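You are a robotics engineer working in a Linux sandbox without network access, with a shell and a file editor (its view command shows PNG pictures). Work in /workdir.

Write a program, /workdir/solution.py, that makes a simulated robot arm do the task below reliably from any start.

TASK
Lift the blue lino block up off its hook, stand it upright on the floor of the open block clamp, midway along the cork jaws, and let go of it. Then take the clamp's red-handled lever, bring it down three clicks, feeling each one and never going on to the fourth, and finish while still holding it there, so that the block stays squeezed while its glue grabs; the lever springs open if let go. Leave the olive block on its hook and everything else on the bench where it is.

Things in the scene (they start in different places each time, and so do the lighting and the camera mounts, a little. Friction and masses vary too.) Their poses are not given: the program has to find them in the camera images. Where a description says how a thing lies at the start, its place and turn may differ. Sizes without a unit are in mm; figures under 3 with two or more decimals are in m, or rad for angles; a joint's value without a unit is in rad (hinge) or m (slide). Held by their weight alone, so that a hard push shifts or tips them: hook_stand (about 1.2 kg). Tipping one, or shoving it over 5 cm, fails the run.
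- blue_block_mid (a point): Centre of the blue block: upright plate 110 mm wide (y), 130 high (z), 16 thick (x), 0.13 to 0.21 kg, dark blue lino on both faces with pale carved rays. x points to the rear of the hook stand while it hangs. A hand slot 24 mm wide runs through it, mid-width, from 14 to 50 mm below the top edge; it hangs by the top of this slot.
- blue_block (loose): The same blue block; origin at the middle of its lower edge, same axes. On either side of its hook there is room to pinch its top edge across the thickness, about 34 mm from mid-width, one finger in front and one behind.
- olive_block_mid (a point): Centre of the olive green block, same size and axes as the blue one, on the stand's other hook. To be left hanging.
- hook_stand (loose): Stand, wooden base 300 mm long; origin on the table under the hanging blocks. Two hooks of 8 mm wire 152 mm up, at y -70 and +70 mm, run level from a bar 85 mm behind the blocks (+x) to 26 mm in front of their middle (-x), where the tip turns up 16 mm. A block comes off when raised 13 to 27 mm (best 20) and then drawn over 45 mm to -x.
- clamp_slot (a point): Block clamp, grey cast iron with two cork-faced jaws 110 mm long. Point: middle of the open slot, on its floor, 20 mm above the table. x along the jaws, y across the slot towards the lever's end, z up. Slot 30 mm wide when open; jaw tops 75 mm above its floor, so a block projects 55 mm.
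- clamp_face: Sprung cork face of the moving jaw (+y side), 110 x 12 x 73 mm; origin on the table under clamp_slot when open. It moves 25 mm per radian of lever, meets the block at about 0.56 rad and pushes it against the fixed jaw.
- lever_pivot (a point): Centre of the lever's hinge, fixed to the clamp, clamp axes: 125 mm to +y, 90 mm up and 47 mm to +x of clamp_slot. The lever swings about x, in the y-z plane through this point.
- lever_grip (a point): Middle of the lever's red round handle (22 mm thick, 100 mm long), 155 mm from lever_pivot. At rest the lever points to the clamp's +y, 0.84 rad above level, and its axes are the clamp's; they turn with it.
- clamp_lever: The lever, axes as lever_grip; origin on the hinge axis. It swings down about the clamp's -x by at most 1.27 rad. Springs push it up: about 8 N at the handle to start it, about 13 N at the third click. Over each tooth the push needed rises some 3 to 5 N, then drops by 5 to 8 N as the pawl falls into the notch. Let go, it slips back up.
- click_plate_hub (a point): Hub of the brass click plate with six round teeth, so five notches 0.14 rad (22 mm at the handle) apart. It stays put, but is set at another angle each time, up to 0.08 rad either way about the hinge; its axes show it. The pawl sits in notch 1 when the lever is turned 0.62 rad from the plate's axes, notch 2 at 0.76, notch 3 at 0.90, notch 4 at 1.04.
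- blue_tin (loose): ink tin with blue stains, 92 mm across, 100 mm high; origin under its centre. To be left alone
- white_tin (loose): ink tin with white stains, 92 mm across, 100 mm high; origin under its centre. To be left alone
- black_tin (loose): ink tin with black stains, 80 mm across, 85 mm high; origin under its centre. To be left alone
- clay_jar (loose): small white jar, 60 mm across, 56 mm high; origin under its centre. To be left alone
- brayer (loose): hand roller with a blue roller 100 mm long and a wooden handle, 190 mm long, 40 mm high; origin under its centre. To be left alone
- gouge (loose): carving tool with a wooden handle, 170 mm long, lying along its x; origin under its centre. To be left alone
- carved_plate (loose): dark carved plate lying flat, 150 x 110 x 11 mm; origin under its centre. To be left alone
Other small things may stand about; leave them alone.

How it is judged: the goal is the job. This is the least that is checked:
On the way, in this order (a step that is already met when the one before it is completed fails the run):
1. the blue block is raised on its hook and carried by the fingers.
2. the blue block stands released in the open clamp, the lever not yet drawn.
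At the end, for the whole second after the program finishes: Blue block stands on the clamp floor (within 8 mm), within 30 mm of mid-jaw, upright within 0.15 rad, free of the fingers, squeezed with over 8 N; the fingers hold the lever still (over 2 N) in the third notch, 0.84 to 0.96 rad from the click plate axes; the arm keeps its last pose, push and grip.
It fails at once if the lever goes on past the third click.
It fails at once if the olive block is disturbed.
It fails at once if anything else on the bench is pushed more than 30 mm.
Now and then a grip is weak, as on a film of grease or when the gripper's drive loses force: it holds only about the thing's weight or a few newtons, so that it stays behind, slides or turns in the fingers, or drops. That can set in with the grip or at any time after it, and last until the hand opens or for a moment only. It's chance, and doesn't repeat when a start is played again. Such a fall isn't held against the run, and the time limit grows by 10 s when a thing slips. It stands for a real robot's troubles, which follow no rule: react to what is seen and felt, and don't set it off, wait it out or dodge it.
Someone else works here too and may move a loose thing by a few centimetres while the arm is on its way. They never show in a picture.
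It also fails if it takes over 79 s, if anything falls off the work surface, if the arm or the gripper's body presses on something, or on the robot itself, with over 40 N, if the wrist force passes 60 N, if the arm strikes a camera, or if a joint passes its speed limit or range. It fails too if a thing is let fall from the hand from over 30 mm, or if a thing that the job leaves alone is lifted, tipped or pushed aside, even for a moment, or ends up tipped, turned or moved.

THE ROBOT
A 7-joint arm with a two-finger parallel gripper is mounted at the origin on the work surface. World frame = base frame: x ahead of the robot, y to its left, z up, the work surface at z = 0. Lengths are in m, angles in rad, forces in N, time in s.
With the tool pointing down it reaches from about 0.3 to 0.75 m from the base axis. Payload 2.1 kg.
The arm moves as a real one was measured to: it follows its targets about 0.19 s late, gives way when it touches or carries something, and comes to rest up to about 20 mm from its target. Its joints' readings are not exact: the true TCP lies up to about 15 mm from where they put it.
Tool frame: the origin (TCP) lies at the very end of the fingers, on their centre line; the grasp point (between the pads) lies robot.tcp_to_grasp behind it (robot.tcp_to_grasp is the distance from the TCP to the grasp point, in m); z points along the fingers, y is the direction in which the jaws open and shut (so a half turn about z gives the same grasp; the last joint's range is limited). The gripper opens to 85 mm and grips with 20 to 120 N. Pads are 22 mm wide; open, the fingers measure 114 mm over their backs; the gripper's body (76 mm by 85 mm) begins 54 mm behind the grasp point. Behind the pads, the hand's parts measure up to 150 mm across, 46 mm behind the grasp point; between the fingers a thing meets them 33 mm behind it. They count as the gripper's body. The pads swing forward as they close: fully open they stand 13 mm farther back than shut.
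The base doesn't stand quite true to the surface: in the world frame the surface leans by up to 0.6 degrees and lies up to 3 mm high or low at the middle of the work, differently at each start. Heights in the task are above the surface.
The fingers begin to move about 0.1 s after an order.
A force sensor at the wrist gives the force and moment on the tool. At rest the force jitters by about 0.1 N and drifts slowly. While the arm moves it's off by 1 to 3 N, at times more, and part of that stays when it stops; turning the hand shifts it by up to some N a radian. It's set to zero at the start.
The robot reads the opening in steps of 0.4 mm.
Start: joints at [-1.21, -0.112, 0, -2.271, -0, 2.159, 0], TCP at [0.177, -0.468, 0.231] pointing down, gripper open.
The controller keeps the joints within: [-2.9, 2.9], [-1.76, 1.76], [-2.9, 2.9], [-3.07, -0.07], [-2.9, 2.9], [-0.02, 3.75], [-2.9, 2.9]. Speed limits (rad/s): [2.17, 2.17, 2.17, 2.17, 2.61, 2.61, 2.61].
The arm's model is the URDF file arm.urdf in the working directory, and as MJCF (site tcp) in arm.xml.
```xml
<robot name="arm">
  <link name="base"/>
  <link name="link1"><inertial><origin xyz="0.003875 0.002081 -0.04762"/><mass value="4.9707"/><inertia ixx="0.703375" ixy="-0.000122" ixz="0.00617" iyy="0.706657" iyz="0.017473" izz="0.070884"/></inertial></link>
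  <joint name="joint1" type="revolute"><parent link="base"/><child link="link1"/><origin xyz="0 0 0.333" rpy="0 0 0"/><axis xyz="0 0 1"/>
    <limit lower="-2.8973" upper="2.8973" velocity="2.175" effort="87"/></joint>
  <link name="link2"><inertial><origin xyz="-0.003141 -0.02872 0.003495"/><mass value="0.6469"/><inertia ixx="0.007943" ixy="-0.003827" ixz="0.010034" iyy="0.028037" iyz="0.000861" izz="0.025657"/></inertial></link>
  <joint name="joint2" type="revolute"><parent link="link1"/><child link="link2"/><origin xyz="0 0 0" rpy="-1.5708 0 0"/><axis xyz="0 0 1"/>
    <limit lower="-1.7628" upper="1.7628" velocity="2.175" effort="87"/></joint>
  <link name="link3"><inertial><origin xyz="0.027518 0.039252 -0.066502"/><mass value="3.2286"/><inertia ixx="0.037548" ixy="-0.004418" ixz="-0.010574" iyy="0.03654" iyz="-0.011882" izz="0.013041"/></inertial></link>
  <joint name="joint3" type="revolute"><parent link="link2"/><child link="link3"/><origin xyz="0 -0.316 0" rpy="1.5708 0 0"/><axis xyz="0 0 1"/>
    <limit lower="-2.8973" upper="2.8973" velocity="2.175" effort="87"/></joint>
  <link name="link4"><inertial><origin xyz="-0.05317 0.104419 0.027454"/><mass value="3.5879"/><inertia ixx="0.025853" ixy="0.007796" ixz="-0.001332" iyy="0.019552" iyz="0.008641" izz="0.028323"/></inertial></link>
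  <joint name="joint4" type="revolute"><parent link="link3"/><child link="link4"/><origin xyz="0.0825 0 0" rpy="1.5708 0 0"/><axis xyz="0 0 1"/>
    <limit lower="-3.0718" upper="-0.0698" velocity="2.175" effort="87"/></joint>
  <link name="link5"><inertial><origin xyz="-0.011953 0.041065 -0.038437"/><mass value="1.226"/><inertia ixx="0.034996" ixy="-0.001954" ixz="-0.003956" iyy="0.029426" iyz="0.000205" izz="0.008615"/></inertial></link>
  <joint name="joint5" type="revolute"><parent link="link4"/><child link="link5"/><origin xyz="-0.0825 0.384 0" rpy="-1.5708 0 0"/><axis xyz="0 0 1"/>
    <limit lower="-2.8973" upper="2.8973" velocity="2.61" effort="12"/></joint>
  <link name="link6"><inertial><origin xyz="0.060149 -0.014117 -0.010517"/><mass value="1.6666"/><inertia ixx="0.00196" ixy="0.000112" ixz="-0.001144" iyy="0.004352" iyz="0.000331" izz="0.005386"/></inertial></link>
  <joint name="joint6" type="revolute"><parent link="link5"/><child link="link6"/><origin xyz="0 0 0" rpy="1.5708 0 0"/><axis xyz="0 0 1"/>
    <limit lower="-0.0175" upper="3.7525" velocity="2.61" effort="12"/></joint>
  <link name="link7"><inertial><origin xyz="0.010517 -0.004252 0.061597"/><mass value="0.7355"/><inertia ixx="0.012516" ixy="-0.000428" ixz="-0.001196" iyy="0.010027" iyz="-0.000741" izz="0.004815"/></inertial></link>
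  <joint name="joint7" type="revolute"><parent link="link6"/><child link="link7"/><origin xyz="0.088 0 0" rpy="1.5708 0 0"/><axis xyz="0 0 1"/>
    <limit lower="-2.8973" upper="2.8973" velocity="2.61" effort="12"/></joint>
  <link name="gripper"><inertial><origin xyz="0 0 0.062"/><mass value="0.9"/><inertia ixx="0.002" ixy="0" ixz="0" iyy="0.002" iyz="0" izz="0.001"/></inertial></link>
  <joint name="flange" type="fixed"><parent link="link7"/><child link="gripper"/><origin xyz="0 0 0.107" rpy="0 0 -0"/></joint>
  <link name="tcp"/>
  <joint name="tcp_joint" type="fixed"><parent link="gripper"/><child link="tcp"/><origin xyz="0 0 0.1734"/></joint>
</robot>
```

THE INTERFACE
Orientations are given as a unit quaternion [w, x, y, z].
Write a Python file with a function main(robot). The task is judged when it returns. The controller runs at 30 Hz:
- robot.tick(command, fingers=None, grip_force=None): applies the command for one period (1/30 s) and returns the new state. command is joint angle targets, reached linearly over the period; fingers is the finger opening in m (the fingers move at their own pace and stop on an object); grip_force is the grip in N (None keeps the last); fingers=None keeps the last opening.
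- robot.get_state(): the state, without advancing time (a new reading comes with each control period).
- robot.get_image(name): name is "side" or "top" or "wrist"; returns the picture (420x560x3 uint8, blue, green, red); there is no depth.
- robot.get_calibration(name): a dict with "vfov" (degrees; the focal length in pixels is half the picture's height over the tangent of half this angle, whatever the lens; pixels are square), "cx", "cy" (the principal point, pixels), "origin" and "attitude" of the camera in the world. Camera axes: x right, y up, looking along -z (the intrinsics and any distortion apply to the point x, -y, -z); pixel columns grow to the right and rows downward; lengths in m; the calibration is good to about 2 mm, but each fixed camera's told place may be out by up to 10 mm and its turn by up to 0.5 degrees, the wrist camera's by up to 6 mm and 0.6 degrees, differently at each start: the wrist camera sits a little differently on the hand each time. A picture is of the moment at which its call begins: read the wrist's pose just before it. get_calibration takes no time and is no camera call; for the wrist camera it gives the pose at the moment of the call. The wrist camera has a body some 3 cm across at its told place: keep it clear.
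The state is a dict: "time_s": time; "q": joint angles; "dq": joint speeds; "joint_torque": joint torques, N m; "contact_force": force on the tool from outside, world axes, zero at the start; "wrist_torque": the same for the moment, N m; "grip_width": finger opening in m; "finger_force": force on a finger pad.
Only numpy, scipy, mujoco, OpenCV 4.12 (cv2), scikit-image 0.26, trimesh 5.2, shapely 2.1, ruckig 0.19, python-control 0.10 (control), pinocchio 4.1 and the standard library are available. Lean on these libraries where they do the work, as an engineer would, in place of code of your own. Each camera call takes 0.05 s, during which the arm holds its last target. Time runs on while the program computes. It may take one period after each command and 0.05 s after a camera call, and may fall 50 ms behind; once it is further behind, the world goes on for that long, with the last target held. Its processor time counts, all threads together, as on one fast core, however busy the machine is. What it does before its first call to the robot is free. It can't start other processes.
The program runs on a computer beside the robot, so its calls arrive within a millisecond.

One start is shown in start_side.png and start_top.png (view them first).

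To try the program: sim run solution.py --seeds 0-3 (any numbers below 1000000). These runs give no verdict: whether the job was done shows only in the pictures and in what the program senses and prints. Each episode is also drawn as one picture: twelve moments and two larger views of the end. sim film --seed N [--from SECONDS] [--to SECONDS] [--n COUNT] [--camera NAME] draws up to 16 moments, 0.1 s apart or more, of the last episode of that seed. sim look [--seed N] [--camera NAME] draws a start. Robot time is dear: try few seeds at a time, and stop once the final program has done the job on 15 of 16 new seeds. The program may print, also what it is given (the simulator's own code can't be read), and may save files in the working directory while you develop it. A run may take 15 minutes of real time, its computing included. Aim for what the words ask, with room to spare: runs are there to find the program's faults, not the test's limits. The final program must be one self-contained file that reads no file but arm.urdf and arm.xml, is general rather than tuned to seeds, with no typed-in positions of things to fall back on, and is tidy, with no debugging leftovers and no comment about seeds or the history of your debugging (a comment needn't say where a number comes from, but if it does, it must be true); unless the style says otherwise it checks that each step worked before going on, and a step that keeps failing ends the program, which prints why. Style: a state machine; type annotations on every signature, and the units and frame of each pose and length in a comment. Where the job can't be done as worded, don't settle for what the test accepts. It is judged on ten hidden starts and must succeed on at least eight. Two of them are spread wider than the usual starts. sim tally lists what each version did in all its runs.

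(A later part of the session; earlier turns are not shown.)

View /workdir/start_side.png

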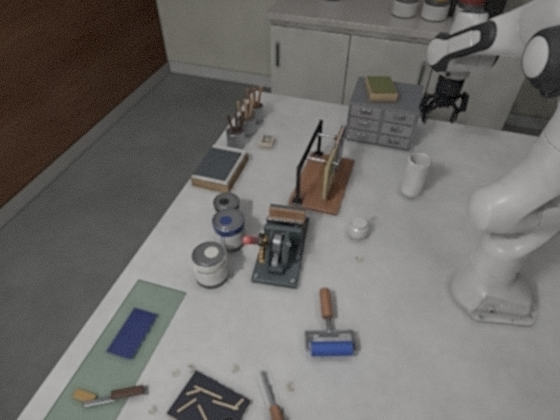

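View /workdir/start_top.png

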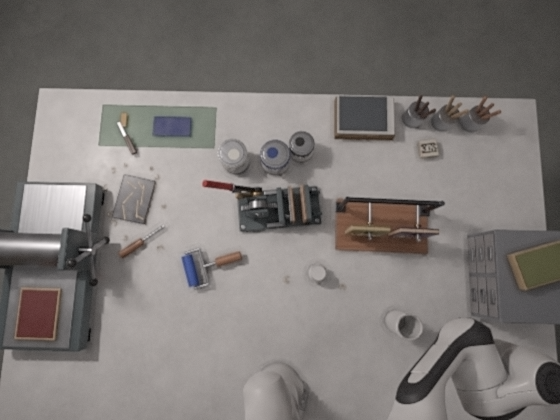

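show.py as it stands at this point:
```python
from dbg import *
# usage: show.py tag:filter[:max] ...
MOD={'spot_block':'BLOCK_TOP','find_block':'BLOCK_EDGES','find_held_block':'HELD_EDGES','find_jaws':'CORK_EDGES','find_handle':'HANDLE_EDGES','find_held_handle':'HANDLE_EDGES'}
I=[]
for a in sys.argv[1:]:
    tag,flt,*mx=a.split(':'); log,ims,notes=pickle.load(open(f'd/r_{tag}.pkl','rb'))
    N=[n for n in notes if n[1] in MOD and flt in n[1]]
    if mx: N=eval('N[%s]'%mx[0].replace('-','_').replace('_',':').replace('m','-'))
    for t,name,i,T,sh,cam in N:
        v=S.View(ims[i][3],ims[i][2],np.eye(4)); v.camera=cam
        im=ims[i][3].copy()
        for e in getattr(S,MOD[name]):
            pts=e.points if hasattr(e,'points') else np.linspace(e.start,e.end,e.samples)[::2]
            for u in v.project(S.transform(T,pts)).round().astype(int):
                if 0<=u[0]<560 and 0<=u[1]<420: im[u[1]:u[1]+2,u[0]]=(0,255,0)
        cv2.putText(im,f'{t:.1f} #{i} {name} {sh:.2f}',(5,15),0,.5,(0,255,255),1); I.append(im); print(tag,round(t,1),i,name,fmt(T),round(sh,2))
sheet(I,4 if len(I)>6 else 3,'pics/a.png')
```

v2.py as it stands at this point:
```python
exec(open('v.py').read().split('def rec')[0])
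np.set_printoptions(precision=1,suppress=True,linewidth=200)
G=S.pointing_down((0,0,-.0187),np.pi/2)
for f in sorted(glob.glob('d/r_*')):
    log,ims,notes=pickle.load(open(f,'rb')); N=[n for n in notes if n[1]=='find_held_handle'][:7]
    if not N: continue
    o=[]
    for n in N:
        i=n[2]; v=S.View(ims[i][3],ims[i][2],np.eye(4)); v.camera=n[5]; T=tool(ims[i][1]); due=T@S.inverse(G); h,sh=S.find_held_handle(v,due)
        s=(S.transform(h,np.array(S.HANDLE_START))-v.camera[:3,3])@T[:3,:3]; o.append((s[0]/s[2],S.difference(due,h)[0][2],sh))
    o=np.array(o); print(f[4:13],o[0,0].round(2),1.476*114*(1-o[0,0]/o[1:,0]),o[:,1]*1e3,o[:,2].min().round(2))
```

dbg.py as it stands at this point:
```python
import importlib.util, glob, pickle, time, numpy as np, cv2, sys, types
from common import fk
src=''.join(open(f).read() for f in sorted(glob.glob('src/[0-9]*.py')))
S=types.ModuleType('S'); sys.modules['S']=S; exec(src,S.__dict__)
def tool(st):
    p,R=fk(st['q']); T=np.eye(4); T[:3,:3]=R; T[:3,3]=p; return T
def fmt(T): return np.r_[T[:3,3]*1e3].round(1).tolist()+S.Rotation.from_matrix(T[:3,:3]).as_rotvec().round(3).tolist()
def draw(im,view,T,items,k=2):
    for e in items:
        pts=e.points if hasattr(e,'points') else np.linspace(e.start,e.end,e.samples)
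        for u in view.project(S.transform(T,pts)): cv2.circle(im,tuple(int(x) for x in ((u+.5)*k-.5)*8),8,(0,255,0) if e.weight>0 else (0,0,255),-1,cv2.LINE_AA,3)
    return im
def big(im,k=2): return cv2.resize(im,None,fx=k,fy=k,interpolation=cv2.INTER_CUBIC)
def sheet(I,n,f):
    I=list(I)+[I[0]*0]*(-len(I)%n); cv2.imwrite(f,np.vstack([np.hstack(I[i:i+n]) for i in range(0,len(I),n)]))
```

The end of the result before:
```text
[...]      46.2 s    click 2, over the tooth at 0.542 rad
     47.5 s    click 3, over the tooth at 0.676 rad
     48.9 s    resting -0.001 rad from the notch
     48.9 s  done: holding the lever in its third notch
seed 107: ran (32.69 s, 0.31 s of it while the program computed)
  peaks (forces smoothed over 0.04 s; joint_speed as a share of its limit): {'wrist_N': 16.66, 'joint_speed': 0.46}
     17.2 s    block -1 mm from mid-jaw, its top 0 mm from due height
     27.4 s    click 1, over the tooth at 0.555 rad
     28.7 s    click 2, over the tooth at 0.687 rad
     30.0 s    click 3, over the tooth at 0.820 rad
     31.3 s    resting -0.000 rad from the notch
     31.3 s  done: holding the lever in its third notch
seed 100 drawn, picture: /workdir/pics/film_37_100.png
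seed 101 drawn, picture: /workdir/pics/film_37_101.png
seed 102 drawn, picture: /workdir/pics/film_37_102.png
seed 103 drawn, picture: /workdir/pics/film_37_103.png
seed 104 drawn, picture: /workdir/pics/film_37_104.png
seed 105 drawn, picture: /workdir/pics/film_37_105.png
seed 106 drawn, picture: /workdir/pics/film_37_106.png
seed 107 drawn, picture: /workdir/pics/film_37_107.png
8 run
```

```bash
cd /workdir; sim film --seed 101 --from 6 --to 9 --n 8 --camera wrist; sim film --seed 106 --from 5.8 --to 8.8 --n 8 --camera wrist;  sim film --seed 106 --from 32 --to 36 --n 8 --camera wrist; python - <<'E'
import cv2,glob,os,numpy as np
F=sorted(glob.glob('pics/part_*'),key=os.path.getmtime)[-3:]; cv2.imwrite('pics/b.png',np.vstack([cv2.imread(f) for f in F]))
E
sim run dev.py --seeds 101,103,106 > o.txt; grep -vE ' s  [A-Z_]+$|printed|click' o.txt
```

View /workdir/pics/b.png

```text
picture: /workdir/pics/part_2_101.png
picture: /workdir/pics/part_3_106.png
picture: /workdir/pics/part_4_106.png
seed 101: ran (33.71 s, 0.16 s of it while the program computed)
  peaks (forces smoothed over 0.04 s; joint_speed as a share of its limit): {'wrist_N': 15.34, 'joint_speed': 0.46}
     18.7 s    block -1 mm from mid-jaw, its top 2 mm from due height
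     32.4 s    resting -0.003 rad from the notch
     32.4 s  done: holding the lever in its third notch
    tag 567158895
seed 103: ran (32.55 s, 0.17 s of it while the program computed)
  peaks (forces smoothed over 0.04 s; joint_speed as a share of its limit): {'wrist_N': 15.36, 'joint_speed': 0.47}
      3.0 s    the blue block is not seen on a hook
      3.6 s    the blue block is not seen on a hook
     17.9 s    block -3 mm from mid-jaw, its top 1 mm from due height
     31.2 s    resting -0.004 rad from the notch
     31.2 s  done: holding the lever in its third notch
    tag 566929870
seed 106: ran (47.68 s, 0.2 s of it while the program computed)
  peaks (forces smoothed over 0.04 s; joint_speed as a share of its limit): {'wrist_N': 15.15, 'joint_speed': 0.53}
     16.7 s    block -4 mm from mid-jaw, its top 0 mm from due height
     28.8 s    the handle slipped in the fingers
     34.8 s    the handle slipped in the fingers
     46.3 s    resting -0.003 rad from the notch
     46.3 s  done: holding the lever in its third notch
    tag 583207734
seed 101 drawn, picture: /workdir/pics/film_40_101.png
seed 103 drawn, picture: /workdir/pics/film_40_103.png
seed 106 drawn, picture: /workdir/pics/film_40_106.png
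3 run
```

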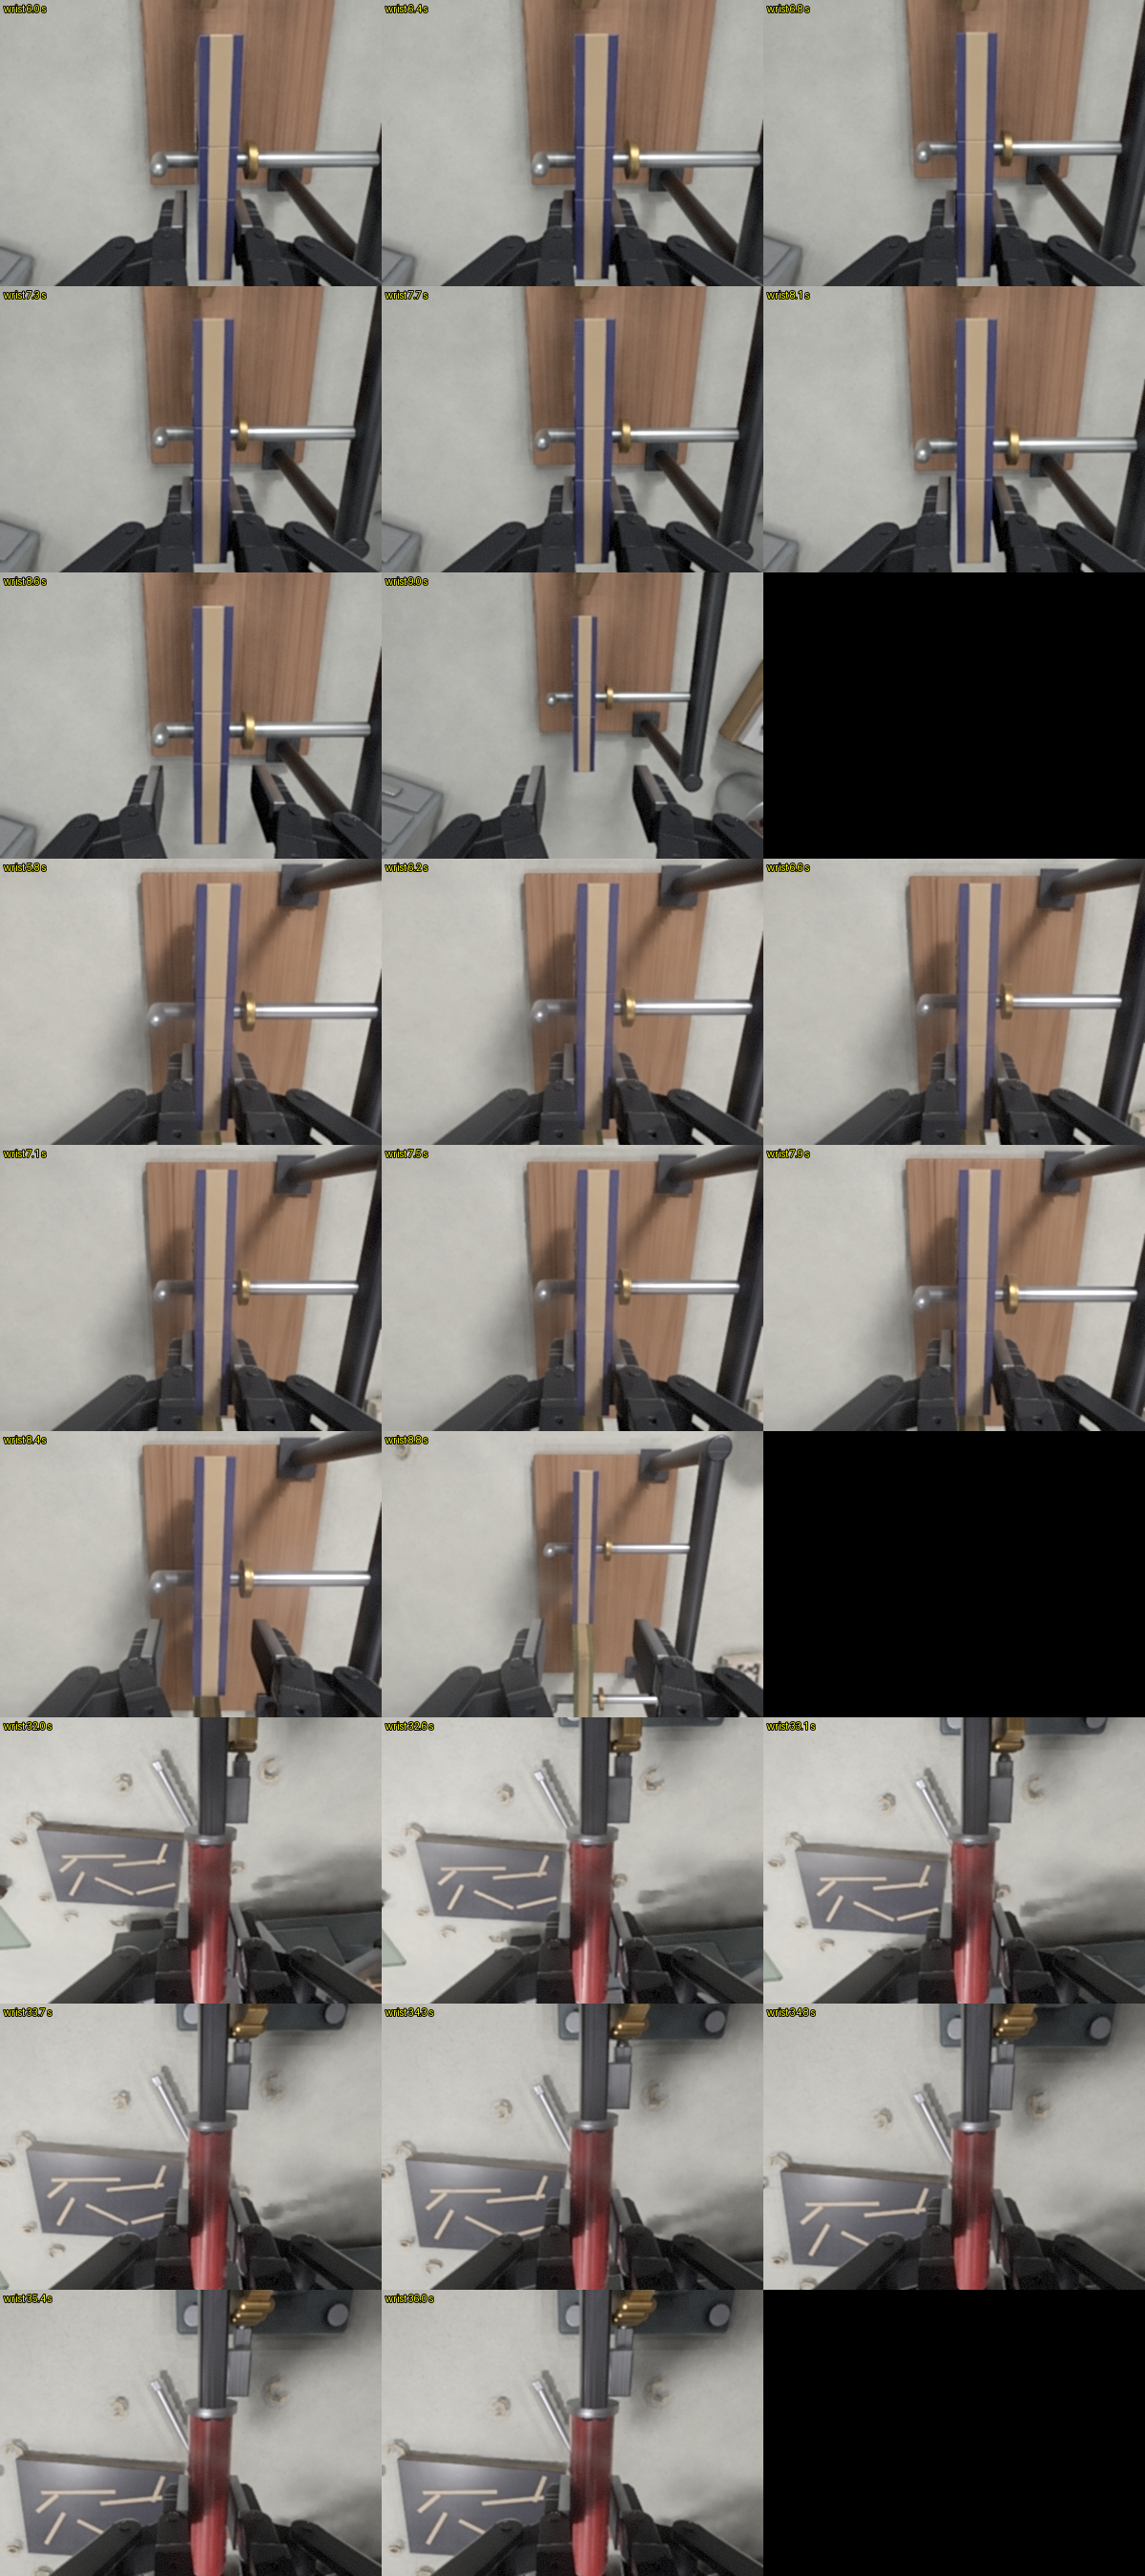

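```bash
cd /workdir; python show.py 566929870:spot:0-3 583207734:held_handle:0-9; python v2.py | tail -n 30 | grep -E '^5[68]'; python - <<'E'
from dbg import *
log,ims,notes=pickle.load(open('d/r_583207734.pkl','rb'))
N=[n for n in notes if n[1]=='find_held_handle']; I=[]
for n in N[:12]:
    v=S.View(ims[n[2]][3],ims[n[2]][2],np.eye(4)); v.camera=n[5]
    I.append(draw(big(ims[n[2]][3],4),v,n[3],S.HANDLE_EDGES,4)[560:1000,1000:1440])
sheet(I,4,'pics/b.png')
E
```

View /workdir/pics/a.png

View /workdir/pics/b.png

```text
566929870 3.0 2 spot_block [438.9, -144.9, 162.0, 0.0, 0.0, -0.077] 0.11
566929870 3.6 3 spot_block [438.4, -142.8, 158.0, 0.0, 0.0, -0.077] 0.11
566929870 4.2 4 spot_block [438.2, -144.8, 162.0, 0.0, 0.0, -0.077] 0.11
583207734 22.6 16 find_held_handle [488.4, 374.8, 231.9, 0.839, -0.041, -0.077] 0.54
583207734 23.2 17 find_held_handle [488.7, 379.0, 228.7, 0.804, -0.04, -0.076] 0.71
583207734 24.4 18 find_held_handle [492.4, 405.2, 198.3, 0.559, -0.027, -0.084] 0.59
583207734 26.3 19 find_held_handle [494.7, 418.1, 172.9, 0.361, -0.024, -0.081] 0.62
583207734 27.5 20 find_held_handle [496.4, 424.5, 151.7, 0.221, -0.017, -0.093] 0.6
583207734 28.8 21 find_held_handle [497.7, 438.3, 126.2, 0.085, -0.012, -0.083] 0.42
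583207734 28.8 22 find_held_handle [497.4, 428.4, 128.5, 0.08, -0.011, -0.101] 0.63
583207734 34.2 24 find_held_handle [488.8, 381.6, 238.3, 0.837, -0.041, -0.08] 0.42
583207734 34.8 25 find_held_handle [488.6, 378.5, 228.8, 0.803, -0.041, -0.076] 0.62
561078961 0.33 [1.3 1.1 1.  1.5 3.1] [ -5.8  -7.2  -5.1  -5.9 -19.5 -16.3] 0.63
561112436 0.27 [1.8 1.  2.6 3.  3.9] [ -6.9  -8.9 -17.2 -15.5 -13.2 -11.8] 0.63
561408185 0.32 [1.4 1.3 0.3 0.4 2. ] [ -1.6  -4.8 -11.5  -8.   -7.3  -6.5] 0.63
564064855 0.33 [ 1.6  0.8  1.1 -0.1  1. ] [ -0.2 -11.9 -18.   -8.1  -8.5 -14.6] 0.56
566929870 0.3 [-1.2 -0.6 -0.3 -1.8 -0.9  1.3] [-2.7 -3.5 -5.6 -6.3 -8.1 -8.8 -9.7] 0.7
567158895 0.31 [ 0.   0.2 -0.5 -0.6 -1.   1. ] [ 1.   0.2 -2.5 -3.6 -4.2 -4.8 -5. ] 0.76
583207734 0.28 [ 1.2  0.2  1.8  2.4 33.5  2.4] [ -5.1  -5.6  -6.9  -5.3  -4.8 -11.2  -6.4] 0.42
```

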